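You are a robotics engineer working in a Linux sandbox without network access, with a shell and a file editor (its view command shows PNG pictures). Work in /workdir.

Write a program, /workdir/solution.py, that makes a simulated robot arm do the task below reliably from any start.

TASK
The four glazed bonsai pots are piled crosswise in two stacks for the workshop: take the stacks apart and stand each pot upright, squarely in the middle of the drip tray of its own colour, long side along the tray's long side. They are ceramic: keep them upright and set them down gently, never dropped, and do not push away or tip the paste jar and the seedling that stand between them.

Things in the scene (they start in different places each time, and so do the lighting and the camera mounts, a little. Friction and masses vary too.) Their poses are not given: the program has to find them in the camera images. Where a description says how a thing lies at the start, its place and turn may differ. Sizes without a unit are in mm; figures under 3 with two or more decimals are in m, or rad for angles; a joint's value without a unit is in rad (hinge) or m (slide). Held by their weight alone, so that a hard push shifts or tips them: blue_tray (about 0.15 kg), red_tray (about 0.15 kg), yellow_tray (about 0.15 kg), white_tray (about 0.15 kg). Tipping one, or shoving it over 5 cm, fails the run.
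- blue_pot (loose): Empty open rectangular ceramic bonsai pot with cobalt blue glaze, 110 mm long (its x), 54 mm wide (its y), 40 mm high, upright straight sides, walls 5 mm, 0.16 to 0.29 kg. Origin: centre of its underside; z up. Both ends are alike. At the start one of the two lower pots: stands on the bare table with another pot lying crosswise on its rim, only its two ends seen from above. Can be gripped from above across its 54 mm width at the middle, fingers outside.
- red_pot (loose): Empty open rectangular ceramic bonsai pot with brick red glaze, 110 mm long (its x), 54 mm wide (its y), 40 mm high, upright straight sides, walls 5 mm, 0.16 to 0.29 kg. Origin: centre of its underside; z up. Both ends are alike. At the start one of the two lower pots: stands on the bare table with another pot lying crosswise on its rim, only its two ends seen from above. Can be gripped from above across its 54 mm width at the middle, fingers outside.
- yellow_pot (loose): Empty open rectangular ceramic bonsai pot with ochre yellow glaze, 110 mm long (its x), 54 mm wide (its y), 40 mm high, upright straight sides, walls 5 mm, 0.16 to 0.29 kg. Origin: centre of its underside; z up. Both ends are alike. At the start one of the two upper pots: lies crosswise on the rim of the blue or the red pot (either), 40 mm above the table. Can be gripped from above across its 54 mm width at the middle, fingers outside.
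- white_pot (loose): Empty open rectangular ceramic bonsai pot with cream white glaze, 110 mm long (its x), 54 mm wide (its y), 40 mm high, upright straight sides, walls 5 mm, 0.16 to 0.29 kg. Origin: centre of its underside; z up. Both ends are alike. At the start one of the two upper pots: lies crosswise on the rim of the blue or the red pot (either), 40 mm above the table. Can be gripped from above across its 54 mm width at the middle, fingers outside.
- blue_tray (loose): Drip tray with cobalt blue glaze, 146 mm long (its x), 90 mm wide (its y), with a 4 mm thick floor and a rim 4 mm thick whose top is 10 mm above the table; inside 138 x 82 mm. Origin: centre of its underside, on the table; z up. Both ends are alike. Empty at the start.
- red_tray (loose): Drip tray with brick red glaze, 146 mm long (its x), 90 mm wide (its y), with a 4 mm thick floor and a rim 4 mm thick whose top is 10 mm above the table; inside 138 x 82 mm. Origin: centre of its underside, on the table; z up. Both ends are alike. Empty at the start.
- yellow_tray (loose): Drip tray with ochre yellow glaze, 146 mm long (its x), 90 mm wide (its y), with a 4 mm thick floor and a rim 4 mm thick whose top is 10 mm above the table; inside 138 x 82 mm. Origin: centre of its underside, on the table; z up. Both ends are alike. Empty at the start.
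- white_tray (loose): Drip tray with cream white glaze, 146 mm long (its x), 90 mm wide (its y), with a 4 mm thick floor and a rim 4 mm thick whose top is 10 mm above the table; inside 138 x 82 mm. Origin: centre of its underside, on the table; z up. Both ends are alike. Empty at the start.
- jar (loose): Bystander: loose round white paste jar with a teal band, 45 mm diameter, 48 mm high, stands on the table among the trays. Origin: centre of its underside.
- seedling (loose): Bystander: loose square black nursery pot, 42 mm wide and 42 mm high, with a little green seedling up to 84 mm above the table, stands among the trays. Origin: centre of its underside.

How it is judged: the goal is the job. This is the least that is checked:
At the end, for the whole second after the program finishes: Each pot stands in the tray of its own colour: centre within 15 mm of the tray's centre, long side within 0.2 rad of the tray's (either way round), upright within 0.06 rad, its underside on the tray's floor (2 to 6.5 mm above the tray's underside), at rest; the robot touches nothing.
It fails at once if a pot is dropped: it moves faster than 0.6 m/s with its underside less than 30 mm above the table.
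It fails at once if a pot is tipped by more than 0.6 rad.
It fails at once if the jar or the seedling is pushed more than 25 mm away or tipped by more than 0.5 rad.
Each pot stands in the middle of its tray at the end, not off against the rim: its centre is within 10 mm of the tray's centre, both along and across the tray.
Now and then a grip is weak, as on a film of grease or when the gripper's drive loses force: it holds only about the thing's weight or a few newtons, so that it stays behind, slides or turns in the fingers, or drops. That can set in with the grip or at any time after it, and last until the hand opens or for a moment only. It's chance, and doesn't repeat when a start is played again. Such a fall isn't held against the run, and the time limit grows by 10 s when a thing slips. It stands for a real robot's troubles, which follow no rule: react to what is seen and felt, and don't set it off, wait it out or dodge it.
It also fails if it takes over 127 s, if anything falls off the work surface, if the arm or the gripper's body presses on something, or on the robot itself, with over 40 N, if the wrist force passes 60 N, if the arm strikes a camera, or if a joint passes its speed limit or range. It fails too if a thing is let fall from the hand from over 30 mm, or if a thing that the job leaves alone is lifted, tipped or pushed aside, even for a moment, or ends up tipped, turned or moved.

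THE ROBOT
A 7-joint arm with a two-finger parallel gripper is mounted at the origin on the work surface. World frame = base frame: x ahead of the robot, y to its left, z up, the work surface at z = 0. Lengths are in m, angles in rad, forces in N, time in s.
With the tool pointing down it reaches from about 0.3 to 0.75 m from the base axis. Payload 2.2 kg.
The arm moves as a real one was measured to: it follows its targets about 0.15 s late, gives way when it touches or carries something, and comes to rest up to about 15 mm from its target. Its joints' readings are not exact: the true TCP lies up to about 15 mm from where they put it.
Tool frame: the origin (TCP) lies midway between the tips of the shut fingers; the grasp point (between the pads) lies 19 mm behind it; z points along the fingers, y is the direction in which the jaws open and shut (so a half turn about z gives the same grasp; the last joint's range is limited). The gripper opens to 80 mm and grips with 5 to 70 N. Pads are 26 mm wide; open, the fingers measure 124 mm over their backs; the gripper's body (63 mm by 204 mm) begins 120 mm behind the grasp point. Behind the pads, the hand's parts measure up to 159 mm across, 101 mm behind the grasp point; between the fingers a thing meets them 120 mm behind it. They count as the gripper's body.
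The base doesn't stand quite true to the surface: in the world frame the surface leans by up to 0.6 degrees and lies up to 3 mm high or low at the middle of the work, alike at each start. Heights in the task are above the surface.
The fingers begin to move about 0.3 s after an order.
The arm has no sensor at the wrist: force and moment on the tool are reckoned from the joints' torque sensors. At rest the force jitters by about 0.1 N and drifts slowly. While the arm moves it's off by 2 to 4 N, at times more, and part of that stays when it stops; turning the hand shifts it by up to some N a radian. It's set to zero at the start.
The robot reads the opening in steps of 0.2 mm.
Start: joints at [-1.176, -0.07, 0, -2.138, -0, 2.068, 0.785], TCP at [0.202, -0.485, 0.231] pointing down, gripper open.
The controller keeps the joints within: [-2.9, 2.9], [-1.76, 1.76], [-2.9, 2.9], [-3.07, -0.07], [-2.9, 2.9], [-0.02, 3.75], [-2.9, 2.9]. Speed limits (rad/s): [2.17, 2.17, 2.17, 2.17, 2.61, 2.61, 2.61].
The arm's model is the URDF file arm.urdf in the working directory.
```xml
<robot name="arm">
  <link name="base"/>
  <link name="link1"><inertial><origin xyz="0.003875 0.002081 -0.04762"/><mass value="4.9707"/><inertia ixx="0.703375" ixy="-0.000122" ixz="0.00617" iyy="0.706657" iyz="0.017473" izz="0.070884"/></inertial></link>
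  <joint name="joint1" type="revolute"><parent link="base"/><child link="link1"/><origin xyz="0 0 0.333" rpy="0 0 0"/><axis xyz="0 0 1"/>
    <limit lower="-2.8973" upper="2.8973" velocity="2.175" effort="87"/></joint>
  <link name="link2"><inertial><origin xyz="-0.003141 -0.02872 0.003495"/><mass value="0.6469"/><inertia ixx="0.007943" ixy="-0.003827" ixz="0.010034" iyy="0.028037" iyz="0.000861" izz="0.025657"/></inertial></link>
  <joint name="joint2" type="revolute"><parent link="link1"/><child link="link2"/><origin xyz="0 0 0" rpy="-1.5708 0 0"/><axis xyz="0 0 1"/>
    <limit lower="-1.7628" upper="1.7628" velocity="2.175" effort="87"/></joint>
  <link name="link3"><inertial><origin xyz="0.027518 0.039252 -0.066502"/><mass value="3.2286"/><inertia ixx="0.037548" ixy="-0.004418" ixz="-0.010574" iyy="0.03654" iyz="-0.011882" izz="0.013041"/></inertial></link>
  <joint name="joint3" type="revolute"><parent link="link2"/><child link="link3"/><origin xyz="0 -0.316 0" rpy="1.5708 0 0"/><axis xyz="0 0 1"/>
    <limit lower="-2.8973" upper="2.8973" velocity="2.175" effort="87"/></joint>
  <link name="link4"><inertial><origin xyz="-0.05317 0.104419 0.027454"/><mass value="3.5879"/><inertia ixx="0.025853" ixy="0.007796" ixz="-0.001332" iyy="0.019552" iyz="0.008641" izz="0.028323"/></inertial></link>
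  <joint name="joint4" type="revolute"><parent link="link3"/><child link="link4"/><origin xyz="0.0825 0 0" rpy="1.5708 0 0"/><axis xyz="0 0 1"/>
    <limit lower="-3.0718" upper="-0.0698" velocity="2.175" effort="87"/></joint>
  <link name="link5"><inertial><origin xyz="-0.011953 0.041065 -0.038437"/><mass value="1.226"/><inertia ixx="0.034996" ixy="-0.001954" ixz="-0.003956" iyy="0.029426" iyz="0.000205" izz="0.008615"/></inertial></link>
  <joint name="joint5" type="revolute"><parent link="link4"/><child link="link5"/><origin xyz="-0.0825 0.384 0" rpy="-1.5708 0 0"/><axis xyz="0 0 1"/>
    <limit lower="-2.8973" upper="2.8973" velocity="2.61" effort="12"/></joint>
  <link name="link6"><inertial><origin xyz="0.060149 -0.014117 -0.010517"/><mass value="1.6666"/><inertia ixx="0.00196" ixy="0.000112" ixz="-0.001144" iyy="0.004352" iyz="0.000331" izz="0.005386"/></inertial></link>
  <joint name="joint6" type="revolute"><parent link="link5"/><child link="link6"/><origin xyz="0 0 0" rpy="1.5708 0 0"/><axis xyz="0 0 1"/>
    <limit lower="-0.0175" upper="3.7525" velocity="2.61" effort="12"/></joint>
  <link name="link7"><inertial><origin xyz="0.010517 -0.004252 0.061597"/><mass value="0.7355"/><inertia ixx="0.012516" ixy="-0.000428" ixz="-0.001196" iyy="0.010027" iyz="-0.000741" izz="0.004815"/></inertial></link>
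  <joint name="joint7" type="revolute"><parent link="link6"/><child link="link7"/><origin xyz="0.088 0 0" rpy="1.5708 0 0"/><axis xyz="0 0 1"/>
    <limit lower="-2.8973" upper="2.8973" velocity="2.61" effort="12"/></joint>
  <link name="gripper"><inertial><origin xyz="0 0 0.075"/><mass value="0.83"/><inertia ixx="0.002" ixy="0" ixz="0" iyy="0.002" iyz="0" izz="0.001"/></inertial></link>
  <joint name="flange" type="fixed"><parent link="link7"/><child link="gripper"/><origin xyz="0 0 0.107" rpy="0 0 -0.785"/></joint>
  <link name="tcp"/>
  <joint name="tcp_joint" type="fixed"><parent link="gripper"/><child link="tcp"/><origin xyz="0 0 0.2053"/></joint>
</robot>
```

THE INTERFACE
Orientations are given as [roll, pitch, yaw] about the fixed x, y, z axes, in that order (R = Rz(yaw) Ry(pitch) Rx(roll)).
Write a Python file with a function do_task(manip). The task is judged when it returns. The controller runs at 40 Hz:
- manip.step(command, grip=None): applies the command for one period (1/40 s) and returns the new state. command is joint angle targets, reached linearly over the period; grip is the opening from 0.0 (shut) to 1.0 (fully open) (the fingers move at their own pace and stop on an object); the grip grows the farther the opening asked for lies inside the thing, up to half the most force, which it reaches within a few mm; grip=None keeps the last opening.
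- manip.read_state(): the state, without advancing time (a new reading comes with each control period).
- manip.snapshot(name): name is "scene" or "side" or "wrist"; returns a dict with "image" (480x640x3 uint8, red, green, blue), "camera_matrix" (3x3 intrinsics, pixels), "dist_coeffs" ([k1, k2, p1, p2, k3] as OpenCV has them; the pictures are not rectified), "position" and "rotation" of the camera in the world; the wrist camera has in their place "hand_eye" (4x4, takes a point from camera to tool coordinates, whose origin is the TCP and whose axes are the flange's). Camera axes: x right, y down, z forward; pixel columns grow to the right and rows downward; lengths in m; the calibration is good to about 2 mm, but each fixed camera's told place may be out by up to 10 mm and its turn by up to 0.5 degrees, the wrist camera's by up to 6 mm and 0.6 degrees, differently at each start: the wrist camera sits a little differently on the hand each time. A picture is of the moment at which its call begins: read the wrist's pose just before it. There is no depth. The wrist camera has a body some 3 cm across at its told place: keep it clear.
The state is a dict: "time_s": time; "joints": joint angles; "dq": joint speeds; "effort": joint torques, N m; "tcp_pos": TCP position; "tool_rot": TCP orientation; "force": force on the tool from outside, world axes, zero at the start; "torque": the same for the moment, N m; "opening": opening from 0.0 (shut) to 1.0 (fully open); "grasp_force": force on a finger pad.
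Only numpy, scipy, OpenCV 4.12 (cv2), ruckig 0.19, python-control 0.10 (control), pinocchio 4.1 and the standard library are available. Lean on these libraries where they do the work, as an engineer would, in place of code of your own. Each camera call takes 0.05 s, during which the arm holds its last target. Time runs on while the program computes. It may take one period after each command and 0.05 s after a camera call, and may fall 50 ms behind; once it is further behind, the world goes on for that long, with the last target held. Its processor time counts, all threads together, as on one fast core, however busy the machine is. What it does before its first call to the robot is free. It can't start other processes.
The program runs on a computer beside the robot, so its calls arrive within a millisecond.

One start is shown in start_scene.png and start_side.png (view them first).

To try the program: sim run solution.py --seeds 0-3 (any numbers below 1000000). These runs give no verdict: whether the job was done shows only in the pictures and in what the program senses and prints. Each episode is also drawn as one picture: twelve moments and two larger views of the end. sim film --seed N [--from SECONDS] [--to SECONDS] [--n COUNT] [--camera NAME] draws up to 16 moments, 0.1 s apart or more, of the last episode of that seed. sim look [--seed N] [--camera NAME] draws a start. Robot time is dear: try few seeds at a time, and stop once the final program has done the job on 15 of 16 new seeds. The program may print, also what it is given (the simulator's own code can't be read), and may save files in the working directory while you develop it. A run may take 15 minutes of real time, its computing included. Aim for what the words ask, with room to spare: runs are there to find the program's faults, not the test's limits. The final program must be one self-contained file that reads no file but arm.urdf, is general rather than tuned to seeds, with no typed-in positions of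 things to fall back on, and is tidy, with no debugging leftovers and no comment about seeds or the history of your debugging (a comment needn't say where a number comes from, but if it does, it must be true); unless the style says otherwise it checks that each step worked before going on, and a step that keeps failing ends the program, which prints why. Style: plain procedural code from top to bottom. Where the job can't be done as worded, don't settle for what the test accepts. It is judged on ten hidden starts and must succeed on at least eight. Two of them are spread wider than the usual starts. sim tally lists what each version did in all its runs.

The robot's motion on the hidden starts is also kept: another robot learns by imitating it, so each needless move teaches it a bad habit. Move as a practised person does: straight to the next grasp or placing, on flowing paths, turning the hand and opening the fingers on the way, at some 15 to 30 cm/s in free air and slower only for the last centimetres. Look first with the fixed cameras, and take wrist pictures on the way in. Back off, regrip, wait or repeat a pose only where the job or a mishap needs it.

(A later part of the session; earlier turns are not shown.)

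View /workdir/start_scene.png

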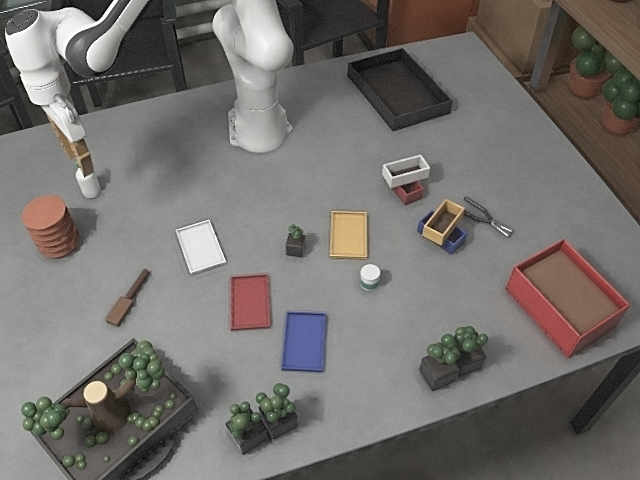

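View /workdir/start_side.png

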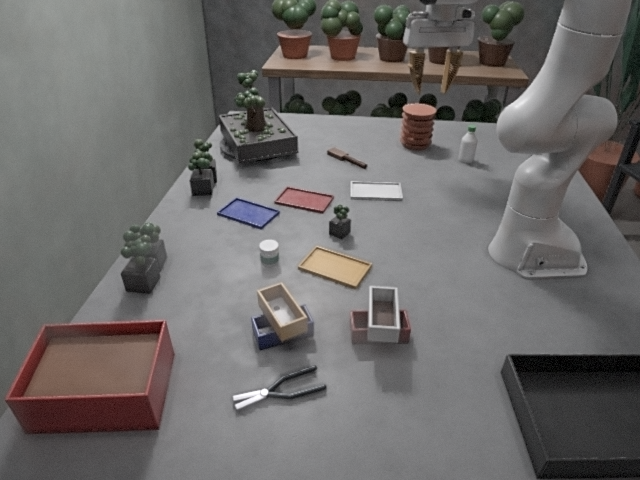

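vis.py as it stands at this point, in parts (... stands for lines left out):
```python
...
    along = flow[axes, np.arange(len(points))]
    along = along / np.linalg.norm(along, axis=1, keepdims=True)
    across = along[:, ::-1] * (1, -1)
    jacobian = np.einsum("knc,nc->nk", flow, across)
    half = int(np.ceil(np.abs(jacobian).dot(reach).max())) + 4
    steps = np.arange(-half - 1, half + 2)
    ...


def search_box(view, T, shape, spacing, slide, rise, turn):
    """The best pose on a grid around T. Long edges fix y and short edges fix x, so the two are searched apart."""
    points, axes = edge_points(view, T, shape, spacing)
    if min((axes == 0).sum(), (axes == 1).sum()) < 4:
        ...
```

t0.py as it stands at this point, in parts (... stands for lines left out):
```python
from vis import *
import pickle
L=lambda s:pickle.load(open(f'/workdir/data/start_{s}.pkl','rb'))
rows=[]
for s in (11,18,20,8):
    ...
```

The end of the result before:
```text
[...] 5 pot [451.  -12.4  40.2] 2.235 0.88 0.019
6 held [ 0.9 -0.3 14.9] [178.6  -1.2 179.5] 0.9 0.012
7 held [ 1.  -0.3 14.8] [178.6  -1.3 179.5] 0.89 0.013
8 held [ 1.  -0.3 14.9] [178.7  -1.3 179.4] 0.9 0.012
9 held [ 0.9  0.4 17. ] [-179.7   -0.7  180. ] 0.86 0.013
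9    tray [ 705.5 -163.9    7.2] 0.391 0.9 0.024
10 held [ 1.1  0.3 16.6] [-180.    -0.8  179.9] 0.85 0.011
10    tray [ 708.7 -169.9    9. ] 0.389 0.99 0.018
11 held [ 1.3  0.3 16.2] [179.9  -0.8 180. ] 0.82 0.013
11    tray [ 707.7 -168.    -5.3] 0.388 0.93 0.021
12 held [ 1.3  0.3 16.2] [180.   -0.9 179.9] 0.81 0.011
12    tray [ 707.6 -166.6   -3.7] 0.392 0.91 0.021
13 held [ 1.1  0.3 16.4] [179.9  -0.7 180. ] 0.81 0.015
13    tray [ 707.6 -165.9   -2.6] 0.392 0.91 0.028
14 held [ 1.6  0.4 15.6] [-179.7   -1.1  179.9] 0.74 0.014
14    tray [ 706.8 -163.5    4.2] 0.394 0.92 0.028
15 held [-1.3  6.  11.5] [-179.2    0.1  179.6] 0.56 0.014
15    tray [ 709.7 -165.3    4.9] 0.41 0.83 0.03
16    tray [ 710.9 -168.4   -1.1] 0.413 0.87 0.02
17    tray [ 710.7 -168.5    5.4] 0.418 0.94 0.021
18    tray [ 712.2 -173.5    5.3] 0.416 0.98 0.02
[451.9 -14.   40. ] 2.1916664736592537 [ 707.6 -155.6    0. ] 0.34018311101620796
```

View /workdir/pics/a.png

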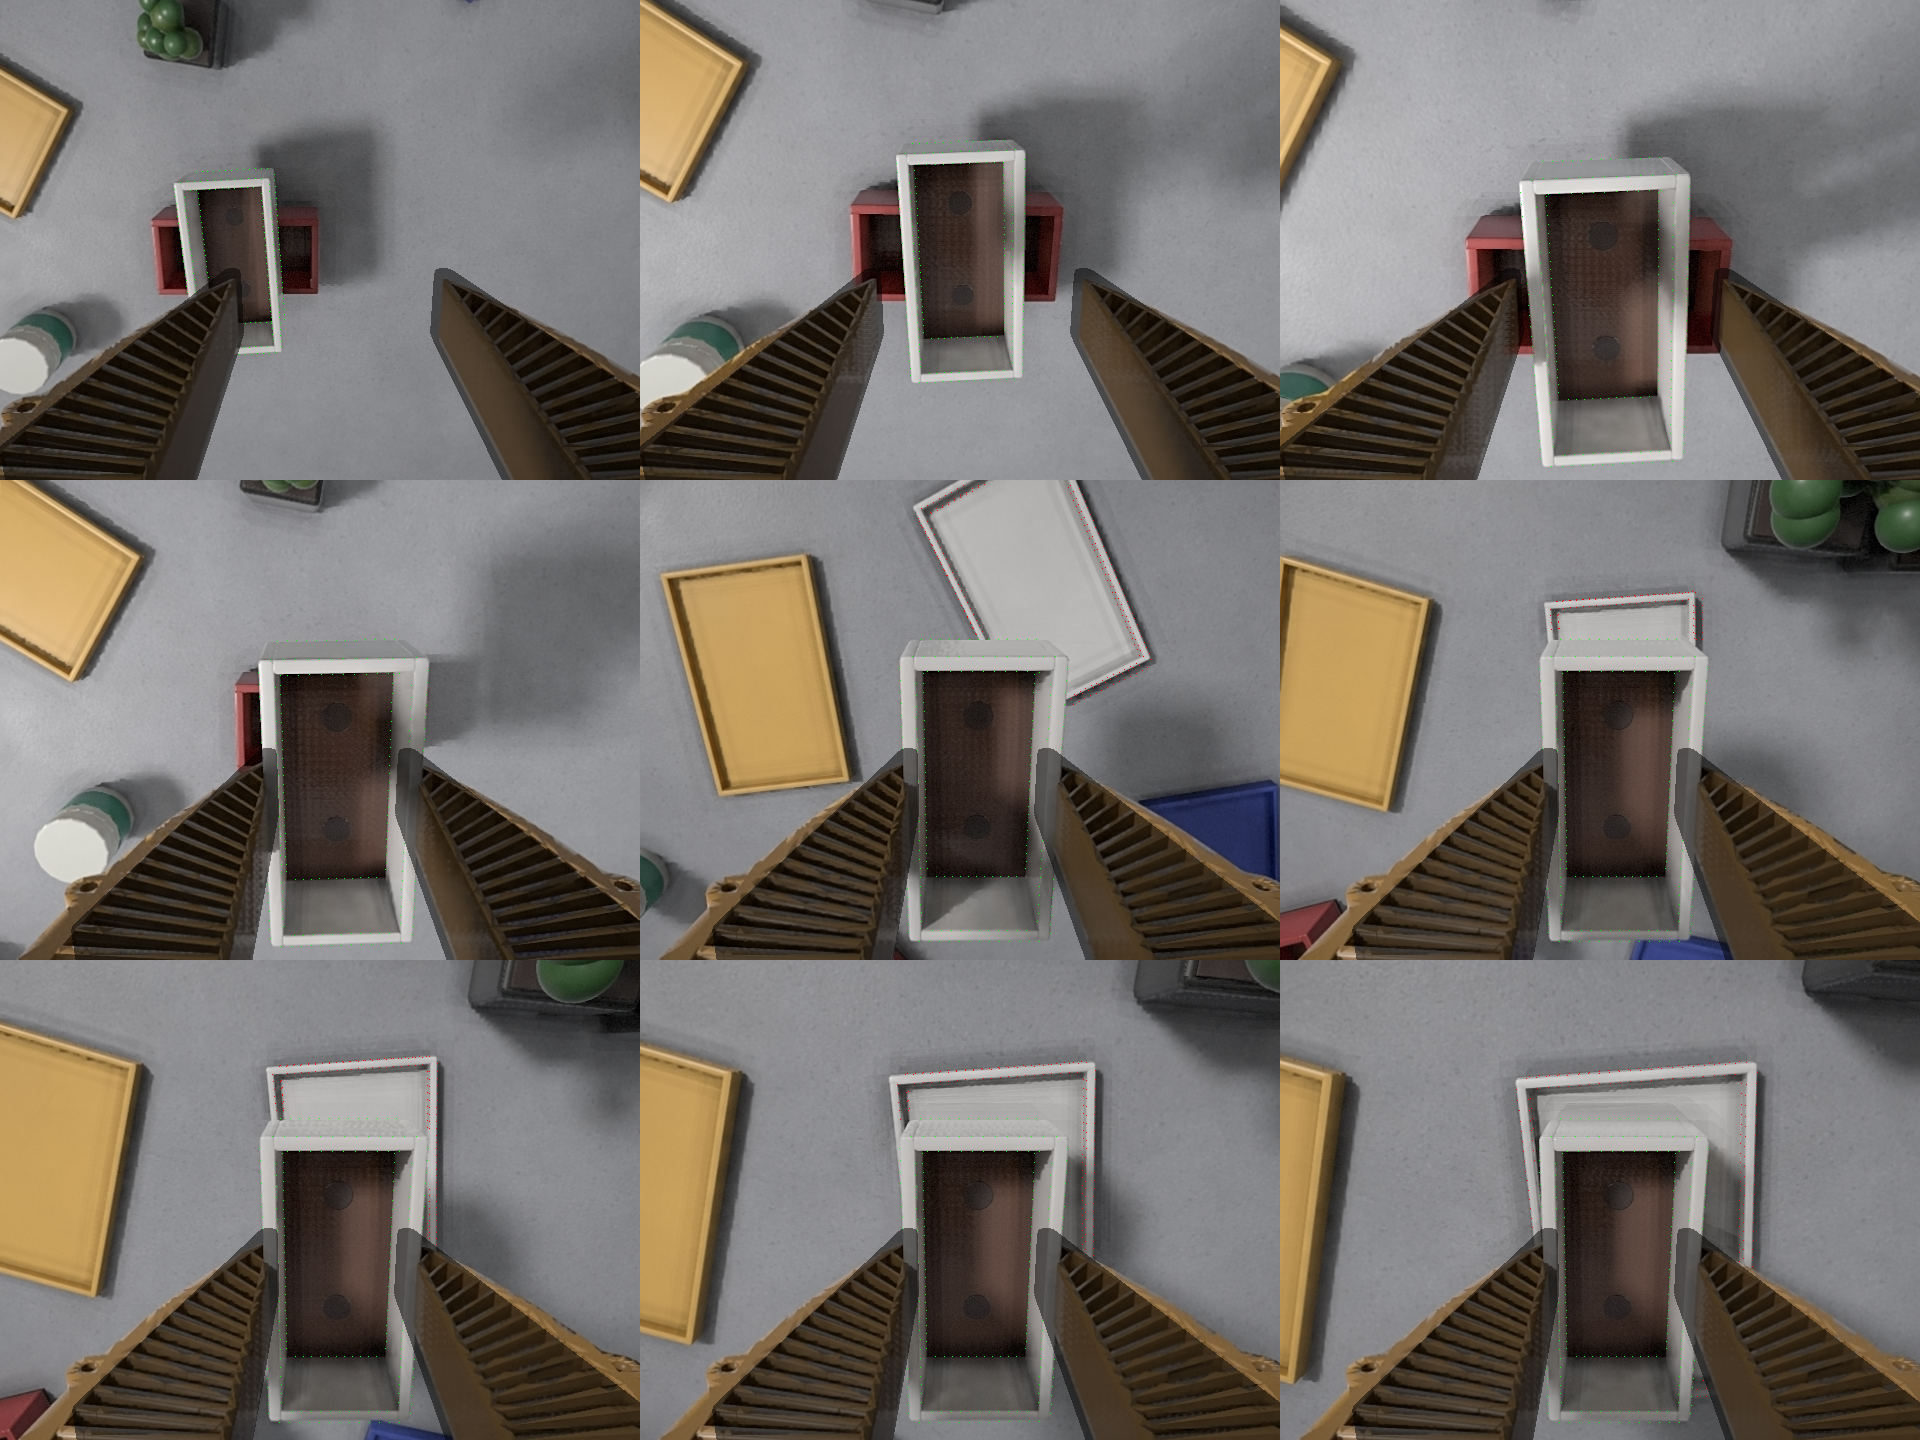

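```bash
cd /workdir; cat > solution.py <<'E'
"""Takes the two stacks of bonsai pots apart and stands each pot in the tray of its colour.

The scene camera gives the layout. On the way in, the wrist camera measures the pot, or the held pot
and its tray, by fitting their edges, and the moving hand is steered to the result. Pots are set down by touch.
"""
import itertools

import cv2
import numpy as np
import pinocchio as pin
from ruckig import InputParameter, Ruckig, Synchronization, Trajectory
from scipy.spatial.transform import Rotation

cv2.setNumThreads(1)

# Open boxes: half length, half width, height, wall thickness, floor thickness.
POT = (0.055, 0.027, 0.040, 0.005, 0.005)
TRAY = (0.073, 0.045, 0.010, 0.004, 0.004)
UPPER, LOWER = ("yellow", "white"), ("red", "blue")
HUES = {"red": -0.03, "yellow": 0.66, "blue": -2.2}
WORK_CENTRE, WORK_RADIUS = (0.5, 0.0), 0.48

# How far a fit may move along x, y, z and turn about them.
FLAT = (0.01, 0.01, 1e-6, 1e-6, 1e-6, 0.1)
UPRIGHT = (0.01, 0.01, 0.01, 1e-6, 1e-6, 0.1)
FREE = (0.01, 0.01, 0.01, 0.05, 0.1, 0.1)
GOOD_FIT = 0.62

DT = 0.025
TALLEST = 0.084             # the seedling
CLEAR = TALLEST + 0.016     # below this the fingertips or the held pot only move straight up or down
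CRUISE = CLEAR + 0.032
TIP_HEIGHT = 0.012          # fingertips above the underside of a gripped pot
OPEN, SHUT = 0.074, 0.044
STROKE = 0.080
SPEED, RISE_SPEED, TOUCH_SPEED, TURN_SPEED = 0.28, 0.22, 0.03, 1.4
ACCEL, JERK = 0.8, 5.0
KEEP_OUT = 0.29             # paths bend round the base outside this radius
CENTRED, SQUARE = 0.007, 0.12
ATTEMPTS = 4

# The joints trail their targets by a lag and a friction dead band, which the commands make up for.
LAG = np.array([0.15, 0.19, 0.16, 0.20, 0.16, 0.16, 0.16])
DEAD_BAND = np.array([0.007, 0.005, 0.007, 0.004, 0.012, 0.018, 0.011])

MODEL = pin.buildModelFromUrdf("arm.urdf")
DATA = MODEL.createData()
TCP = MODEL.getFrameId("tcp")
DOWN = np.diag([1.0, -1.0, -1.0, 1.0])
UNDISTORT_MAPS = {}


# ---------------------------------------------------------------- geometry

def frame(pos, yaw=0.0):
    c, s = np.cos(yaw), np.sin(yaw)
    return np.array([[c, -s, 0, pos[0]], [s, c, 0, pos[1]], [0, 0, 1, pos[2]], [0, 0, 0, 1.0]])


def rpy_frame(pos, rpy):
    T = frame(pos)
    T[:3, :3] = Rotation.from_euler("xyz", rpy).as_matrix()
    return T


def moved(T, twist):
    step = frame(twist[:3])
    step[:3, :3] = pin.exp3(np.array(twist[3:], float))
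    return T @ step


def apply(T, points):
    return points @ T[:3, :3].T + T[:3, 3]


def yaw_of(T):
    return np.arctan2(T[1, 0], T[0, 0])


def tilt_of(T):
    return np.arccos(min(abs(T[2, 2]), 1.0))


def half_turn_wrap(angle):
    return (angle + np.pi / 2) % np.pi - np.pi / 2


def facing(T, yaw):
    """The same box with whichever end lies nearer to the given heading as its front."""
    return T if np.cos(yaw_of(T) - yaw) >= 0 else T @ frame((0, 0, 0), np.pi)


def gap(A, B):
    return np.linalg.norm(A[:2, 3] - B[:2, 3])


# ---------------------------------------------------------------- pictures

def make_view(name, shot, camera):
    K = np.asarray(shot["camera_matrix"], float)
    if name not in UNDISTORT_MAPS:
        UNDISTORT_MAPS[name] = cv2.initUndistortRectifyMap(
            K, np.asarray(shot["dist_coeffs"], float), None, K, (640, 480), cv2.CV_32FC1)
    image = cv2.remap(shot["image"], *UNDISTORT_MAPS[name], cv2.INTER_LINEAR, borderMode=cv2.BORDER_REPLICATE)
    return {"image": image.astype(np.float32), "K": K, "camera": camera,
            "P": K @ np.linalg.inv(camera)[:3], "hidden": np.zeros((480, 640), np.uint8)}


def fixed_view(rig, name):
    shot = rig["manip"].snapshot(name)
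    return make_view(name, shot, rpy_frame(shot["position"], shot["rotation"]))


def wrist_view(rig):
    """A wrist picture with the fingers masked out, and the tool's pose when it was taken."""
    state = rig["manip"].read_state()
    shot = rig["manip"].snapshot("wrist")
    rig["looked"] = state["time_s"]
    tool = rpy_frame(state["tcp_pos"], state["tool_rot"])
    view = make_view("wrist", shot, tool @ shot["hand_eye"])
    pad = state["opening"] * STROKE / 2
    wedge = ((pad, 0.002), (pad + 0.004, 0.002), (pad, -0.1), (pad + 0.036, -0.1))
    for side in (-1, 1):
        hide(view, apply(tool, np.array([[x, side * y, z] for x in (-0.013, 0.013) for y, z in wedge])), 5)
    return view, tool


def project(view, points):
    h = points @ view["P"][:, :3].T + view["P"][:, 3]
    return h[..., :2] / np.maximum(h[..., 2:], 1e-3)


def hide(view, corners, margin):
    hull = cv2.convexHull(np.clip(project(view, corners), -5000, 5000).astype(np.int32))
    cv2.fillConvexPoly(view["hidden"], hull, 1)
    cv2.polylines(view["hidden"], [hull], True, 1, 2 * margin)


def behind(view, pot, margin):
    """The view with what the pot covers masked out."""
    view = dict(view, hidden=view["hidden"].copy())
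    a, b, h = POT[:3]
    hide(view, apply(pot, np.array(list(itertools.product((-a, a), (-b, b), (0, h))))), margin)
    return view


def colour_map(image, colour):
    """How much each pixel looks like the glaze, from 0 to 1. White is told by being brighter than its surroundings."""
    grey = np.median(image[::8, ::8].reshape(-1, 3), axis=0)
    r, g, b = cv2.split(cv2.GaussianBlur(image, (0, 0), 0.7) * (grey.mean() / grey))
    level = (r + g + b) / 3 + 10
    u, v = (r - (g + b) / 2) / level, 0.866 * (g - b) / level
    chroma = np.hypot(u, v)
    if colour == "white":
        small = cv2.resize(np.clip(level, 0, 255).astype(np.uint8), (160, 120), interpolation=cv2.INTER_AREA)
        around = cv2.resize(cv2.medianBlur(small, 25), (640, 480)).astype(np.float32)
        return np.clip((level / (around + 1) - 1) / 0.2, 0, 1) * np.clip((0.2 - chroma) / 0.1, 0, 1)
    off = np.abs((np.arctan2(v, u) - HUES[colour] + np.pi) % (2 * np.pi) - np.pi)
    return np.clip((chroma - 0.06) / 0.12, 0, 1) * np.clip((0.42 - off) / 0.2, 0, 1)


# ---------------------------------------------------------------- fitting a box to its edges

def edge_points(view, T, shape, spacing):
    """Points on the level edges that the camera can see, in the box's frame, and the axis each edge runs along."""
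    a, b, h, wall, floor = shape
    eye = apply(np.linalg.inv(T), view["camera"][:3, 3])
    points, axes = [], []
    for axis, side in itertools.product((0, 1), (-1, 1)):
        for inset, z in ((0, h), (wall, h), (0, 0), (wall, floor)):
            half = np.array([a, b]) - inset
            if z == 0 and side * eye[1 - axis] < half[1 - axis]:
                continue
            count = int(2 * half[axis] / spacing)
            p = np.zeros((count, 3))
            p[:, axis] = np.linspace(-1, 1, count) * (half[axis] - 0.004)
            p[:, 1 - axis], p[:, 2] = side * half[1 - axis], z
            if z == floor:
                at_rim = p + (eye - p) * (h - z) / (eye[2] - z)
                p = p[(np.abs(at_rim[:, :2]) < half).all(axis=1)]
            points.append(p)
            axes.append(np.full(len(p), axis))
    points, axes = np.vstack(points), np.concatenate(axes)
    px = np.round(project(view, apply(T, points))).astype(int)
    seen = ((px >= 4) & (px < (636, 476))).all(axis=1)
    seen[seen] = view["hidden"][px[seen, 1], px[seen, 0]] == 0
    return points[seen], axes[seen]


def too_few(axes):
    return np.bincount(axes, minlength=2).min() < 5


def edge_profiles(view, T, points, axes, reach):
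    """Edge strength along a line across each point's edge, and how the edge shifts as the box moves and turns."""
    tiny = 1e-4
    px = project(view, apply(T, points))
    moves = [np.broadcast_to(e, points.shape) for e in np.eye(3)] + [np.cross(e, points) for e in np.eye(3)]
    flow = (project(view, apply(T, points + tiny * np.array(moves))) - px) / tiny
    along = flow[axes, np.arange(len(points))]
    along /= np.linalg.norm(along, axis=1, keepdims=True)
    across = along[:, ::-1] * (1, -1)
    jacobian = np.einsum("knc,nc->nk", flow, across)
    half = int(np.ceil(np.abs(jacobian).dot(reach).max())) + 4
    line = px[:, None] + np.arange(-half - 1, half + 2)[:, None] * across[:, None]
    strip = sum(cv2.remap(view["image"], (line + slide * along[:, None]).astype(np.float32), None, cv2.INTER_LINEAR,
                          borderMode=cv2.BORDER_REPLICATE) for slide in (-1.5, 0, 1.5)) / 3
    step, level = strip[:, 2:] - strip[:, :-2], strip[:, 1:-1] @ np.full(3, 1 / 3, np.float32)
    contrast = np.sqrt(np.einsum("nmc,nmc->nm", step, step)) / (level + 40)
    strength = contrast ** 2 / (contrast ** 2 + 0.12 ** 2) + 0.1 * np.minimum(contrast, 1)
    return strength, jacobian, half


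def search_box(view, T, shape, slide, rise, turn):
    """The best pose on a grid around T. Long edges fix y and short edges fix x, so the two are searched apart."""
    points, axes = edge_points(view, T, shape, 0.007)
    if too_few(axes):
        return T
    strength, jacobian, half = edge_profiles(view, T, points, axes, (slide, slide, rise, 0, 0, turn))
    eye = apply(np.linalg.inv(T), view["camera"][:3, 3])
    pixel = np.linalg.norm(eye) / view["K"][0, 0]
    slides = np.linspace(-slide, slide, 2 * int(np.ceil(min(slide / pixel, 24))) + 1)
    strength = cv2.GaussianBlur(strength, (7, 1), max(0.5, 0.6 * (slides[1] - slides[0]) / pixel))
    twists = np.array([[*(eye / eye[2] * z), 0, 0, t]
                       for z in np.linspace(-rise, rise, 7 if rise else 1) for t in np.linspace(-turn, turn, 9)])
    total, shift = np.zeros(len(twists)), np.zeros_like(twists)
    for axis in (0, 1):
        own = np.flatnonzero(axes == axis)
        base = (twists @ jacobian[own].T + half + 0.5).astype(np.float32)
        index = (base[:, None] + np.outer(slides, jacobian[own, 1 - axis]).astype(np.float32)).astype(np.int32)
        score = strength.ravel()[np.clip(index, 0, 2 * half) + own * (2 * half + 1)].sum(axis=2)
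        total += score.max(axis=1)
        shift[:, 1 - axis] = slides[score.argmax(axis=1)]
    return moved(T, (twists + shift)[total.argmax()])


def polish_box(view, T, shape, freedom):
    """Least-squares fit to the nearest edges. Returns the share of the outline that was found, and the pose."""
    points, axes = edge_points(view, T, shape, 0.004)
    if too_few(axes):
        return 0.0, T
    strength, jacobian, half = edge_profiles(view, T, points, axes, np.zeros(6))
    steps = np.arange(-half, half + 1)
    twist = np.zeros(6)
    for width in (1.6, 1.6, 1.3, 1.3, 1.0, 1.0, 1.0):
        near = np.exp(-0.5 * ((steps - (jacobian @ twist)[:, None]) / width) ** 2)
        weight = near * strength ** 2
        twist = np.linalg.solve(jacobian.T * weight.sum(axis=1) @ jacobian + np.diag(1 / np.square(freedom)),
                                jacobian.T @ (weight @ steps))
    found = np.minimum((strength * (near > 0.5)).max(axis=1), 1)
    return float(np.sqrt(found[axes == 0].mean() * found[axes == 1].mean())), moved(T, twist)


def best(fits):
    return max(fits, key=lambda fit: fit[0])


def fit_near(view, T, shape, freedom=UPRIGHT):
    """Fits a box that is within a centimetre of T in a wrist picture."""
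    return polish_box(view, search_box(view, T, shape, 0.009, 0.009, 0.05), shape, freedom)


def fit_wide(view, T, shape, freedom=UPRIGHT):
    """Fits a box that may be some centimetres from T in a wrist picture."""
    T = search_box(view, T, shape, 0.036, 0.015, 0.12)
    return fit_near(view, search_box(view, T, shape, 0.018, 0.009, 0.08), shape, freedom)


def fit_far(view, T, shape, slide=0.006):
    """Fits a box of known height in a fixed camera's picture."""
    return polish_box(view, search_box(view, T, shape, slide, 0, 0.08), shape, FLAT)


# ---------------------------------------------------------------- finding things

def rim_candidates(view, shape, z, tints, centre, radius):
    """Slides the rim's outline, at every turn, over the plane it lies in. Returns likely poses for each colour."""
    cell, border = 0.0035, 26
    n = int(radius / cell) + border
    a, b = (shape[0] - shape[3] / 2) / cell, (shape[1] - shape[3] / 2) / cell
    grid = np.array([[cell, 0, -n * cell], [0, cell, -n * cell], [0, 0, shape[2]], [0, 0, 1]])
    size, flags = (2 * n + 1, 2 * n + 1), cv2.INTER_LINEAR | cv2.WARP_INVERSE_MAP
    windows = (round(a) | 1, 1), (1, round(b) | 1)
    shade = np.log(view["image"] + 40)

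    def cut(image, dx, dy):
        return image[border + round(dy):round(dy) - border, border + round(dx):round(dx) - border]

    def sides(along_x, along_y, a, b):
        return ([(cut(along_x, -a / 2, y) + cut(along_x, a / 2, y)) / 2 for y in (-b, b)]
                + [(cut(along_y, x, -b / 2) + cut(along_y, x, b / 2)) / 2 for x in (-a, a)])

    peaks = {colour: [] for colour in tints}
    for yaw in np.arange(0, np.pi, np.pi / 30):
        plane = frame((*centre, z), yaw)
        H = view["P"] @ plane @ grid
        flat = cv2.warpPerspective(shade, H, size, flags=flags, borderMode=cv2.BORDER_REPLICATE)
        edges = []
        for order, window, thickness in zip(((0, 1), (1, 0)), windows, ((3, 1), (1, 3))):
            slope = cv2.Sobel(cv2.blur(flat, window), -1, *order, ksize=1)
            power = cv2.dilate(cv2.transform(slope * slope, np.ones((1, 3))), np.ones(thickness, np.uint8))
            edges.append(power / (power + 0.25 ** 2))
        outline = np.sqrt(np.sqrt(np.prod(sides(*edges, a, b), axis=0)))
        for colour, tint in tints.items():
            flat = cv2.warpPerspective(tint, H, size, flags=flags)
            runs = [cv2.blur(flat, window) for window in windows]
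            score = outline * (sum(sides(*runs, a, b)) - 0.5 * sum(sides(*runs, a + 3, b + 3)))
            for _ in range(2):
                _, peak, _, at = cv2.minMaxLoc(score)
                peaks[colour].append((peak, plane @ frame((*(np.add(at, border - n) * cell), 0))))
                cv2.circle(score, at, 4, 0, -1)
    return {colour: [T for _, T in sorted(found, key=lambda p: -p[0])[:8]] for colour, found in peaks.items()}


def with_tint(view, tint, shape, fit):
    """Weighs a fit by how much of its visible rim has the right colour."""
    support, T = fit
    points, _ = edge_points(view, T, shape, 0.008)
    px = np.round(project(view, apply(T, points[points[:, 2] == shape[2]]))).astype(int)
    if len(px) == 0:
        return 0.0, T
    around = [tint[px[:, 1] + dy, px[:, 0] + dx] for dx, dy in itertools.product((-1, 0, 1), repeat=2)]
    return support * float(np.max(around, axis=0).mean()), T


def find_boxes(view, shape, z, tints):
    """The best-matching box of each colour that stands at height z anywhere in the work area."""
    candidates = rim_candidates(view, shape, z, tints, WORK_CENTRE, WORK_RADIUS)
    return {colour: best(with_tint(view, tint, shape, fit_far(view, T, shape)) for T in candidates[colour])
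            for colour, tint in tints.items()}


def find_lower_pot(view, tint, upper):
    """The pot that lies crosswise under an upper one."""
    view = behind(view, upper, 1)
    starts = (frame((*upper[:2, 3], 0), yaw_of(upper) + np.pi / 2 + turn) for turn in np.linspace(-0.48, 0.48, 9))
    return best(with_tint(view, tint, POT, fit_far(view, T, POT, 0.018)) for T in starts)


def survey(rig):
    """Finds pots and trays with the scene camera. Returns them, and the pot that lies on each lower one."""
    view = fixed_view(rig, "scene")
    tints = {colour: colour_map(view["image"], colour) for colour in UPPER + LOWER}
    trays = find_boxes(view, TRAY, 0.0, tints)
    pots = find_boxes(view, POT, POT[2], {colour: tints[colour] for colour in UPPER})
    under = {(low, top): find_lower_pot(view, tints[low], pots[top][1]) for low in LOWER for top in UPPER}
    pairs = max((list(zip(LOWER, tops)) for tops in itertools.permutations(UPPER)),
                key=lambda pairs: sum(under[pair][0] for pair in pairs))
    pots.update({low: under[low, top] for low, top in pairs})
    for kind, found in (("pot", pots), ("tray", trays)):
        for colour, (score, _) in found.items():
            if score < 0.3:
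                raise RuntimeError(f"the scene camera does not show the {colour} {kind}")
    return {c: T for c, (_, T) in pots.items()}, {c: T for c, (_, T) in trays.items()}, dict(pairs)


def measure_held(rig, view, tool):
    """Updates where the pot sits in the fingers, allowing for its having slid or swung. Returns whether it was seen."""
    support, T = fit_near(view, tool @ rig["held"], POT, FREE)
    if support < 0.72:
        pivot = frame((0, 0, 0.03))
        starts = [frame((0, 0, -drop)) @ tool @ rig["held"] @ moved(pivot, (0, 0, 0, 0, pitch, 0)) @ np.linalg.inv(pivot)
                  for drop in (0.006, 0.02) for pitch in (-0.4, -0.2, 0, 0.2, 0.4)]
        support, T = best([(support, T)] + [fit_near(view, start, POT, FREE) for start in starts])
        support, T = fit_near(view, T, POT, FREE)
    if support >= GOOD_FIT:
        rig["held"] = np.linalg.inv(tool) @ T
    return support >= GOOD_FIT


# ---------------------------------------------------------------- driving the arm
# A hand pose is (x, y, z, tilt about x, tilt about y, yaw), the fingers pointing down when the tilts are zero.

def tool_frame(pose):
    T = frame(pose[:3], pose[5]) @ DOWN
    T[:3, :3] = pin.exp3(np.array([pose[3], pose[4], 0.0])) @ T[:3, :3]
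    return T


def hand_pose(tool, yaw_near):
    yaw = yaw_near + (yaw_of(tool) - yaw_near + np.pi) % (2 * np.pi) - np.pi
    return np.array([*tool[:3, 3], tool[1, 2], -tool[0, 2], yaw])


def bend(pose, sign):
    """Pushes points near the base outward (sign 1) or undoes that (sign -1), so that straight paths go round it."""
    r = np.hypot(pose[0], pose[1])
    scale = max(r ** 6 + sign * KEEP_OUT ** 6, 1e-6) ** (1 / 6) / r
    return np.array([pose[0] * scale, pose[1] * scale, *pose[2:]])


def solve_joints(pose, q):
    """Inverse kinematics from a nearby solution, with the third joint left where it is."""
    target, q, used = tool_frame(pose), q.copy(), [0, 1, 3, 4, 5, 6]
    for _ in range(3):
        pin.framesForwardKinematics(MODEL, DATA, q)
        now = DATA.oMf[TCP]
        error = np.r_[target[:3, 3] - now.translation, pin.log3(target[:3, :3] @ now.rotation.T)]
        J = pin.computeFrameJacobian(MODEL, DATA, q, TCP, pin.LOCAL_WORLD_ALIGNED)[:, used]
        q[used] += J.T @ np.linalg.solve(J @ J.T + 1e-4 * np.eye(6), error)
    return np.clip(q, MODEL.lowerPositionLimit + 0.08, MODEL.upperPositionLimit - 0.08)


def make_rig(manip):
    state = manip.read_state()
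    rig = {"manip": manip, "state": state, "grip": OPEN, "held": None, "looked": -1.0, "table": 0.0,
           "q": np.array(state["joints"]), "trim": np.zeros(7), "loads": [0.0] * 12,
           "pose": hand_pose(rpy_frame(state["tcp_pos"], state["tool_rot"]), state["tool_rot"][2])}
    restart_path(rig)
    return rig


def measured_pose(rig):
    return hand_pose(rpy_frame(rig["state"]["tcp_pos"], rig["state"]["tool_rot"]), rig["pose"][5])


def restart_path(rig):
    """Lets the planned path start again, at rest, from where the hand is."""
    rig["state"] = rig["manip"].read_state()
    rig["pose"] = measured_pose(rig)
    rig["path"] = np.array([bend(rig["pose"], -1), np.zeros(6), np.zeros(6)])
    rig["q"], rig["dq"] = solve_joints(rig["pose"], rig["q"]), np.zeros(7)


def plan(rig, axes, target, speeds, accels):
    """A jerk-limited move of some of the hand's coordinates, from their present motion to rest at the target."""
    move = InputParameter(len(axes))
    move.current_position, move.current_velocity, move.current_acceleration = rig["path"][:, axes].tolist()
    move.target_position = list(target[axes])
    move.max_velocity, move.max_acceleration = list(speeds), list(accels)
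    move.max_jerk = [accel * JERK / ACCEL for accel in accels]
    move.synchronization = Synchronization.Phase
    trajectory = Trajectory(len(axes))
    Ruckig(len(axes)).calculate(move, trajectory)
    return trajectory


def steer(rig, goal, rise_speed=RISE_SPEED):
    """One control period toward the goal. Returns the time left for the level and for the vertical part of the move."""
    last_time = rig["state"]["time_s"]
    state = rig["manip"].read_state()
    period = DT + min(state["time_s"] - last_time, 0.1)
    target = bend(goal, -1)
    way = np.abs(target[:2] - rig["path"][0, :2]) + 0.005
    share = np.maximum(way / np.linalg.norm(way), 0.3)
    level, upright = [0, 1, 3, 4, 5], [2]
    moves = (plan(rig, level, target, [*SPEED * share, 0.5, 0.5, TURN_SPEED], [*ACCEL * share, 2.0, 2.0, 4.0]),
             plan(rig, upright, target, [rise_speed], [ACCEL]))
    for axes, move in zip((level, upright), moves):
        rig["path"][:, axes] = move.at_time(min(period, move.duration))
    rig["pose"] = bend(rig["path"][0], 1)

    q = solve_joints(rig["pose"], rig["q"])
    dq = (q - rig["q"]) / period
    ddq = (dq - rig["dq"]) / period
    error = q - dq * DT - state["joints"]
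    rig["q"], rig["dq"] = q, dq
    rig["trim"] = np.clip(rig["trim"] + 2.0 * np.clip(error, -0.01, 0.01) * period, -0.03, 0.03)
    friction = DEAD_BAND * np.tanh((dq + 6.0 * error) / 0.03)
    send(rig, q + LAG * dq + 0.01 * ddq + np.clip(0.8 * error, -0.04, 0.04) + friction + rig["trim"])
    return moves[0].duration, moves[1].duration


def send(rig, command):
    command = np.clip(command, MODEL.lowerPositionLimit + 0.03, MODEL.upperPositionLimit - 0.03)
    rig["state"] = rig["manip"].step(command, rig["grip"] / STROKE)
    rig["loads"] = rig["loads"][1:] + [rig["state"]["force"][2]]


def rest_until(rig, done, seconds):
    """Holds the arm slackly where it is until done() or the time is up. Returns done()."""
    command = rig["state"]["joints"] + rig["trim"]
    for _ in range(round(seconds / DT)):
        if done():
            break
        send(rig, command)
    restart_path(rig)
    return done()


def with_height(pose, z):
    return np.array([*pose[:2], z, *pose[3:]])


def braking_distance(rig, end_speed):
    speed = max(-rig["path"][1, 2], end_speed)
    return (speed + end_speed) / 2 * ((speed - end_speed) / ACCEL + ACCEL / JERK)


def halt(rig, z):
    """Brings the hand to rest at height z, a little ahead on its way."""
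    goal = with_height(bend(rig["path"][0] + 0.25 * rig["path"][1], 1), z)
    while max(steer(rig, goal)) > DT:
        pass


def opening(rig):
    return rig["state"]["opening"] * STROKE


def pot_lost(rig):
    return opening(rig) < SHUT + 0.004


def grip_firm(rig):
    return rig["state"]["grasp_force"] > 20 and abs(opening(rig) - 2 * POT[1]) < 0.006


def open_hand(rig):
    rig["grip"], rig["held"] = OPEN, None
    if not rest_until(rig, lambda: opening(rig) > OPEN - 0.010, 2.0):
        raise RuntimeError("the gripper does not open")


def fly_in(rig, goal, look, hang, last_look):
    """Rises, crosses and comes down over the goal in one flowing move, which look() corrects on the way.

    look() returns a better goal or None. hang is how far the load reaches below the fingertips. The move ends,
    still under way, when the hand is lined up and less than last_look above the goal; it returns the goal then,
    or None if the goal was not seen or the pot was lost.
    """
    start, sightings, waited = rig["pose"].copy(), 0, 0.0
    crossing = np.linalg.norm(goal[:2] - start[:2]) < 0.012 and abs(goal[5] - start[5]) < 0.1
    time_left, depth = (0.0 if crossing else np.inf), 0
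    while waited < 2.5:
        clear, cruise = CLEAR + rig["table"] + hang(), CRUISE + rig["table"] + hang()
        crossing = crossing or rig["pose"][2] + 0.22 * rig["path"][1, 2] > clear
        off = measured_pose(rig) - goal
        miss = np.linalg.norm(off[:2]) + POT[0] * abs(off[5])
        if crossing and time_left < 0.62:
            depth = max(depth, 1)
        if depth == 1 and sightings >= 1 and miss < 0.016:
            depth = 2
        if depth == 2 and sightings >= 2 and miss < 0.005:
            depth = 3
        if depth == 3 and off[2] < last_look:
            return goal
        z = (cruise, max(clear, goal[2] + 0.04), goal[2] + 0.036, goal[2])[depth]
        remaining, _ = steer(rig, with_height(goal if crossing else start, z))
        if rig["held"] is not None and pot_lost(rig):
            return None
        if crossing:
            time_left = remaining
            waited += DT * (depth > 0)
            if time_left < 0.95 and rig["state"]["time_s"] - rig["looked"] > 0.27:
                better = look(sightings)
                if better is not None:
                    goal, sightings = better, sightings + 1
    return None


# ---------------------------------------------------------------- picking and placing

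def choose_headings(rig, pot, tray):
    """The hand's yaw at the pot and at the tray that needs the least turning within the last joint's range."""
    def choices(T):
        middle = np.arctan2(T[1, 3], T[0, 3]) + np.pi / 4
        yaws = half_turn_wrap(yaw_of(T)) + np.pi * np.arange(-2, 3)
        return yaws[np.abs(yaws - middle) < 2.45]
    return min(itertools.product(choices(pot), choices(tray)),
               key=lambda yaws: abs(yaws[0] - rig["pose"][5]) + 1.2 * abs(yaws[1] - yaws[0]))


def pick(rig, pots, colour, yaw):
    """Grips the pot across its middle and starts to lift it. Returns what went wrong, or None."""
    def grasp_pose():
        T = pots[colour]
        return np.array([*apply(T, np.array([0, 0, TIP_HEIGHT])), 0, 0, yaw + half_turn_wrap(yaw_of(T) - yaw)])

    def look(sightings):
        view, _ = wrist_view(rig)
        freedom = FREE if tilt_of(pots[colour]) > 0.01 else UPRIGHT
        support, T = fit_near(view, pots[colour], POT, freedom) if sightings else (0.0, None)
        if support < 0.75:
            support, T = fit_wide(view, pots[colour], POT, freedom)
        if support < GOOD_FIT:
            return None
        pots[colour] = T
        return grasp_pose()

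    goal = fly_in(rig, grasp_pose(), look, lambda: 0.0, 0.042)
    if goal is None:
        return "the wrist camera does not show it"
    load, time_left = np.median(rig["loads"]), np.inf
    while time_left > DT:
        time_left = max(steer(rig, goal))
        if rig["state"]["force"][2] - load > 12:
            restart_path(rig)
            rig["grip"] = OPEN
            return "the fingers met something on the way down"
        if time_left < 0.25:
            rig["grip"] = SHUT
    if not rest_until(rig, lambda: grip_firm(rig), 1.0):
        open_hand(rig)
        return "the grip is not firm"
    tool = tool_frame(rig["pose"])
    rig["held"] = np.linalg.inv(tool) @ facing(pots[colour], yaw)
    return lift(rig)


def lift(rig):
    """Lifts, checks that the pot comes along, and puts it back if it slips. Returns what went wrong, or None."""
    start, gripped = rig["pose"].copy(), rig["held"]
    up = with_height(start, CRUISE + rig["table"] + TIP_HEIGHT)
    while rig["state"]["tcp_pos"][2] < start[2] + 0.016 and grip_firm(rig):
        steer(rig, up)
    if grip_firm(rig) and measure_held(rig, *wrist_view(rig)) and rig["held"][2, 3] - gripped[2, 3] < 0.006:
        return None
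    halt(rig, rig["pose"][2] + 0.1 * rig["path"][1, 2])
    if not pot_lost(rig) and measure_held(rig, *wrist_view(rig)):
        slid = rig["held"][2, 3] - gripped[2, 3]
        touch_down(rig, with_height(start, start[2] + slid), 0.003)
    open_hand(rig)
    return "it slipped in the fingers while being lifted"


def touch_down(rig, goal, overrun):
    """Lowers the pot, slowly for the last centimetre, until it rests on something. Returns whether that was felt."""
    speed, felt, load = RISE_SPEED, 0, np.median(rig["loads"])
    while felt < 2:
        if rig["pose"][2] - goal[2] < 0.010 + braking_distance(rig, TOUCH_SPEED):
            speed = TOUCH_SPEED
        before = rig["state"]["tcp_pos"][2]
        time_left = steer(rig, with_height(goal, goal[2] - overrun), speed)[1]
        if pot_lost(rig) or time_left < DT:
            return False
        stalled = before - rig["state"]["tcp_pos"][2] < 0.4 * TOUCH_SPEED * DT
        felt = felt + 1 if stalled and rig["state"]["force"][2] - load > 4 else 0
    return True


def place(rig, pots, trays, colour, yaw):
    """Carries the held pot to its tray, sets it down and lets go. Returns what went wrong, or None."""
    def release_pose():
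        seat = facing(trays[colour], yaw) @ frame((0, 0, TRAY[4]))
        held = rig["held"]
        if tilt_of(held) < 0.06:
            held = frame(held[:3, 3], yaw_of(held)) @ DOWN
        return hand_pose(seat @ np.linalg.inv(held), yaw)

    def hang():
        return rig["held"][2, 3] + POT[0] * abs(rig["held"][2, 0])

    def look(sightings):
        view, tool = wrist_view(rig)
        if not measure_held(rig, view, tool):
            return None
        view = behind(view, tool @ rig["held"], 4)
        support, T = fit_near(view, trays[colour], TRAY) if sightings else (0.0, None)
        if support < 0.75:
            support, T = fit_wide(view, trays[colour], TRAY)
        if support < GOOD_FIT:
            return None
        trays[colour] = T
        return release_pose()

    goal = fly_in(rig, release_pose(), look, hang, 0.05)
    if goal is None and not pot_lost(rig):
        raise RuntimeError(f"the wrist camera does not show the {colour} tray under the held pot")
    if goal is not None and not touch_down(rig, goal, 0.025) and not pot_lost(rig):
        raise RuntimeError(f"the {colour} pot does not come to rest in its tray")
    pots[colour] = tool_frame(measured_pose(rig)) @ rig["held"]
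    if pot_lost(rig):
        rig["grip"], rig["held"] = OPEN, None
        return "it fell out of the fingers"
    open_hand(rig)
    return withdraw(rig, pots, trays, colour)


def seated(pot, tray):
    offset = np.linalg.inv(tray) @ pot
    return np.abs(offset[:2, 3]).max() < CENTRED and abs(half_turn_wrap(yaw_of(offset))) < SQUARE


def withdraw(rig, pots, trays, colour):
    """Starts upward and checks on the way how the pot stands. Returns what is wrong, or None."""
    start = rig["pose"].copy()
    pots[colour] = frame(pots[colour][:3, 3], yaw_of(pots[colour]))
    for height in (0.03, 0.055, 0.08):
        while rig["state"]["tcp_pos"][2] < start[2] + height:
            steer(rig, with_height(start, max(CRUISE + rig["table"], start[2] + 0.1)))
        view, _ = wrist_view(rig)
        pot_support, pot = fit_near(view, pots[colour], POT)
        tray_support, tray = fit_near(behind(view, pot, 4), trays[colour], TRAY)
        if min(pot_support, tray_support) >= GOOD_FIT and seated(pot, tray):
            pots[colour], trays[colour] = pot, tray
            return None
    return "it does not stand in the middle of its tray"


def find_again(rig, pots, colour):
    """Looks for a pot that is not where it should be: with the wrist camera from above, then the fixed cameras."""
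    halt(rig, CRUISE + rig["table"] + 0.03)
    view, tool = wrist_view(rig)
    tints = {colour: colour_map(view["image"], colour)}
    fits = []
    for z in (0.004, POT[2]):
        for T in rim_candidates(view, POT, rig["table"] + z, tints, tool[:2, 3], 0.15)[colour][:3]:
            fits.append(with_tint(view, tints[colour], POT, fit_wide(view, T, POT)))
    level = best(fits)
    leans = ((0, 0), (0.08, 0), (-0.08, 0), (0.17, 0), (-0.17, 0), (0, 0.1), (0, -0.1), (0, 0.3), (0, -0.3))
    pivot = frame((0, 0, POT[2]))
    starts = (moved(level[1] @ pivot, (0, 0, 0, *lean, 0)) @ np.linalg.inv(pivot) for lean in leans)
    score, T = best(with_tint(view, tints[colour], POT, fit_near(view, start, POT, FREE)) for start in starts)
    for name in ("scene", "side"):
        if score < 0.6:
            view = fixed_view(rig, name)
            score, T = find_boxes(view, POT, 0.0, {colour: colour_map(view["image"], colour)})[colour]
    if score < 0.6:
        raise RuntimeError(f"no camera shows the {colour} pot standing upright")
    pots[colour] = T
    restart_path(rig)


def put_in_tray(rig, pots, trays, colour):
    for _ in range(ATTEMPTS):
        pick_yaw, place_yaw = choose_headings(rig, pots[colour], trays[colour])
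        trouble = pick(rig, pots, colour, pick_yaw) or place(rig, pots, trays, colour, place_yaw)
        if trouble is None:
            return
        print(f"{colour} pot: {trouble}")
        find_again(rig, pots, colour)
    raise RuntimeError(f"the {colour} pot is not in its tray after {ATTEMPTS} attempts")


def shortest_order(rig, pots, trays, covered_by):
    """The order with the least empty travel in which each upper pot comes before the one under it."""
    def travel(order):
        starts = [frame(rig["pose"][:3])] + [trays[colour] for colour in order[:-1]]
        return sum(gap(start, pots[colour]) for start, colour in zip(starts, order))
    return min((order for order in itertools.permutations(pots)
                if all(order.index(top) < order.index(low) for low, top in covered_by.items())), key=travel)


def do_task(manip):
    rig = make_rig(manip)
    try:
        pots, trays, covered_by = survey(rig)
        restart_path(rig)
        for colour in shortest_order(rig, pots, trays, covered_by):
            put_in_tray(rig, pots, trays, colour)
        halt(rig, CRUISE + rig["table"])
        print("all four pots stand in their trays")
    except RuntimeError as reason:
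        print(f"stopped: {reason}")
E
cat > harness.py <<'E'

# ---- development recorder
import pickle as _pk, hashlib as _hl, time as _tm
_real=do_task; _L={'steps':[],'shots':[],'ev':[]}; _R={}
class _M:
    def __init__(s,m): s.m=m
    def read_state(s): return s.m.read_state()
    def step(s,c,g=None):
        st=s.m.step(c,g); _L['steps'].append((np.array(c),g,st,_R['rig']['pose'].copy())); return st
    def snapshot(s,n):
        st=s.m.read_state(); sh=s.m.snapshot(n); _L['shots'].append((n,st,sh)); return sh
def _wrap(name):
    f=globals()[name]
    def g(*a,**k):
        t=_L['steps'][-1][2]['time_s'] if _L['steps'] else 0
        if name.startswith('fit_'):
            r=f(*a,**k); _L['ev'].append((name,t,len(_L['shots'])-1,a[1].copy(),a[2]==POT,r,len(a)>3 and a[3]==FREE,cv2.imencode('.png',a[0]['hidden'])[1] if 0 else None)); return r
        _L['ev'].append((name,t,[x for x in a if isinstance(x,str)])); r=f(*a,**k)
        if name=='make_rig': _R['rig']=r
        if name=='survey': _L['survey']=_pk.loads(_pk.dumps(r))
        return r
    globals()[name]=g
for _n in ('make_rig','survey','pick','lift','place','touch_down','withdraw','find_again','open_hand','fit_near','fit_wide'): _wrap(_n)
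def do_task(m):
    try:
        _real(_M(m))
        _L['end']={n:m.snapshot(n) for n in ('scene','side')}
    finally:
        k=_hl.md5(np.round(_L['shots'][0][2]['position'],5).tobytes()).hexdigest()[:6]
        print('KEY',k); _pk.dump(_L,open(f'/workdir/data/r_{k}.pkl','wb'))
E
cat > go.sh <<'E'
cd /workdir; cat solution.py harness.py $2 > dev.py; sim run dev.py --seeds $1 > out.txt 2>&1
grep -v -E 'KEY|printed:' out.txt | sed 's/(forces smoothed.*limit)//'
awk '/^seed [0-9]+:/{s=$2; gsub(":","",s)} /KEY/{print s,$2}' out.txt | while read s k; do mv data/r_$k.pkl data/run_$s.pkl; done
E
cat > t5.py <<'E'
from solution import *
import pickle,time
L=lambda s:pickle.load(open(f'/workdir/data/start_{s}.pkl','rb'))
class M:
    def __init__(s,d): s.d=d
    def snapshot(s,n): return s.d[n]
for s in range(24):
    rig={'manip':M(L(s))}; t=time.time(); pots,trays,cov=survey(rig); print(s,round(time.time()-t,2),end=' ')
    v=fixed_view(rig,'scene'); w=fixed_view(rig,'side')
    for low,top in cov.items():
        U=fit_far(w,fit_far(w,pots[top],POT,0.03)[1],POT)[1]
        sc,T2=find_lower_pot(w,colour_map(w['image'],low),U)
        sc1,_=find_lower_pot(v,colour_map(v['image'],low),pots[top])
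        a=np.linalg.inv(pots[top])@pots[low]; b=np.linalg.inv(U)@T2
        f=lambda a:f"({a[0,3]*1e3:3.0f},{a[1,3]*1e3:3.0f},{half_turn_wrap(yaw_of(a)-np.pi/2):5.2f})"
        print(low[0],top[0],f'{sc1:.2f}',f(a),f'{sc:.2f}',f(b),end=' | ')
    print()
E
python t5.py
```

```text
0 0.88 r y 0.91 ( -4,  0, 0.01) 0.90 ( -9,  4, 0.12) | b w 0.87 (  1, -6,-0.10) 0.88 (  1, -3,-0.19) | 
1 0.86 r y 0.98 (  2, -3, 0.26) 0.91 ( -0, -6, 0.31) | b w 0.97 (  4, -4,-0.34) 0.93 (  5, -4,-0.35) | 
2 0.75 r w 0.84 (-14,-10, 0.36) 0.93 (  0, -4,-0.03) | b y 0.98 (  2,  4, 0.15) 0.90 (  6,  3, 0.16) | 
3 0.75 r w 0.97 (  4, -0,-0.03) 0.92 ( -6, -4, 0.29) | b y 0.81 ( -3, -6, 0.15) 0.96 ( -3, -7, 0.21) | 
4 0.82 r w 0.87 ( -9, -6, 0.02) 0.79 (  1, -6,-0.16) | b y 0.88 ( -2,  1,-0.08) 0.93 ( -9, -3,-0.16) | 
5 0.82 r w 0.86 (  3,  7, 0.05) 0.96 (  0,  5, 0.16) | b y 0.93 (  4, -4,-0.08) 0.96 (  4, -9,-0.07) | 
6 0.83 r y 0.82 (  2,  4, 0.01) 0.97 ( -1,  4, 0.06) | b w 0.88 ( -2,  0,-0.20) 0.98 ( -2, -1,-0.24) | 
7 0.82 r y 0.95 ( -1, -6,-0.21) 0.94 (  1, -9,-0.25) | b w 0.84 (  0,  2, 0.50) 0.96 (  1, -2, 0.58) | 
8 0.88 r y 0.85 ( -4,  3,-0.20) 0.90 ( -3,  5,-0.21) | b w 0.81 ( -1, -2, 0.34) 0.91 ( -8,  1, 0.43) | 
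9 0.89 r y 0.94 ( -2, -3, 0.16) 0.81 (  0, -1, 0.13) | b w 0.95 (  5, -2, 0.03) 0.85 (  3,  2, 0.04) | 
10 0.97 r y 0.75 (  2,  2, 0.17) 0.78 (  5,  3, 0.15) | b w 0.69 ( -0, -6, 0.06) 0.58 ( -0, -1, 0.06) | 
11 0.97 r y 0.89 ( -5,  4,-0.04) 0.78 ( -9,  3,-0.01) | b w 0.92 (  6, -0, 0.04) 0.86 (  6, -4, 0.05) | 
12 0.95 r y 0.94 ( -4,  3, 0.11) 0.97 ( -5,  1, 0.11) | b w 0.91 ( -4,  6,-0.02) 0.97 ( -2,  2,-0.13) | 
13 0.97 r y 0.99 ( -0,  3,-0.01) 0.93 (  3,  5,-0.05) | b w 0.87 ( -3,  4, 0.26) 0.98 (  4,  6, 0.16) | 
14 0.96 r w 0.80 (  4, -5,-0.06) 0.90 (  5, -3,-0.11) | b y 0.80 ( -4, -4,-0.23) 0.93 (-12, -9,-0.33) | 
15 0.92 r w 0.90 (  4,  1, 0.08) 0.95 (-15,  8, 0.43) | b y 0.94 ( 10,  2,-0.04) 0.95 (  5, -1, 0.16) | 
16 0.85 r w 0.95 ( -2,  1, 0.16) 0.92 ( -2,  2, 0.12) | b y 0.93 (  2,  1, 0.19) 0.95 ( -2,  9, 0.23) | 
17 0.88 r y 0.93 (  4, -6, 0.11) 0.92 (  3, -5, 0.15) | b w 0.91 ( -3,  4,-0.13) 0.98 (  1,  5,-0.17) | 
18 0.87 r w 0.93 ( -2, -4, 0.10) 0.92 ( -1, -6, 0.04) | b y 0.83 (  0,  1, 0.05) 0.97 ( -3,  2, 0.10) | 
19 0.87 r y 0.95 ( -2,  5,-0.25) 0.90 (  0,  5,-0.25) | b w 0.91 (  1, -5, 0.13) 0.90 (  0, -8, 0.17) | 
20 0.84 r y 0.94 ( -4, -1, 0.31) 0.93 (  3, -4, 0.17) | b w 0.91 ( -5, -2,-0.07) 0.99 ( -4, -4,-0.15) | 
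21 0.84 r y 0.87 ( -6, -2,-0.15) 0.99 ( -6,-13,-0.33) | b w 0.97 (  2,  2, 0.09) 0.92 (  5, -1, 0.24) | 
22 0.82 r y 0.93 (-12,  4,-0.08) 0.82 (  1, -0,-0.13) | b w 0.97 ( -1, -0, 0.07) 0.88 (  6, -2, 0.06) | 
23 0.79 r w 0.90 (  7, -0, 0.04) 0.93 (  6, -2, 0.11) | b y 0.91 ( -3,  2,-0.16) 0.96 ( -4,  7,-0.23) |
```

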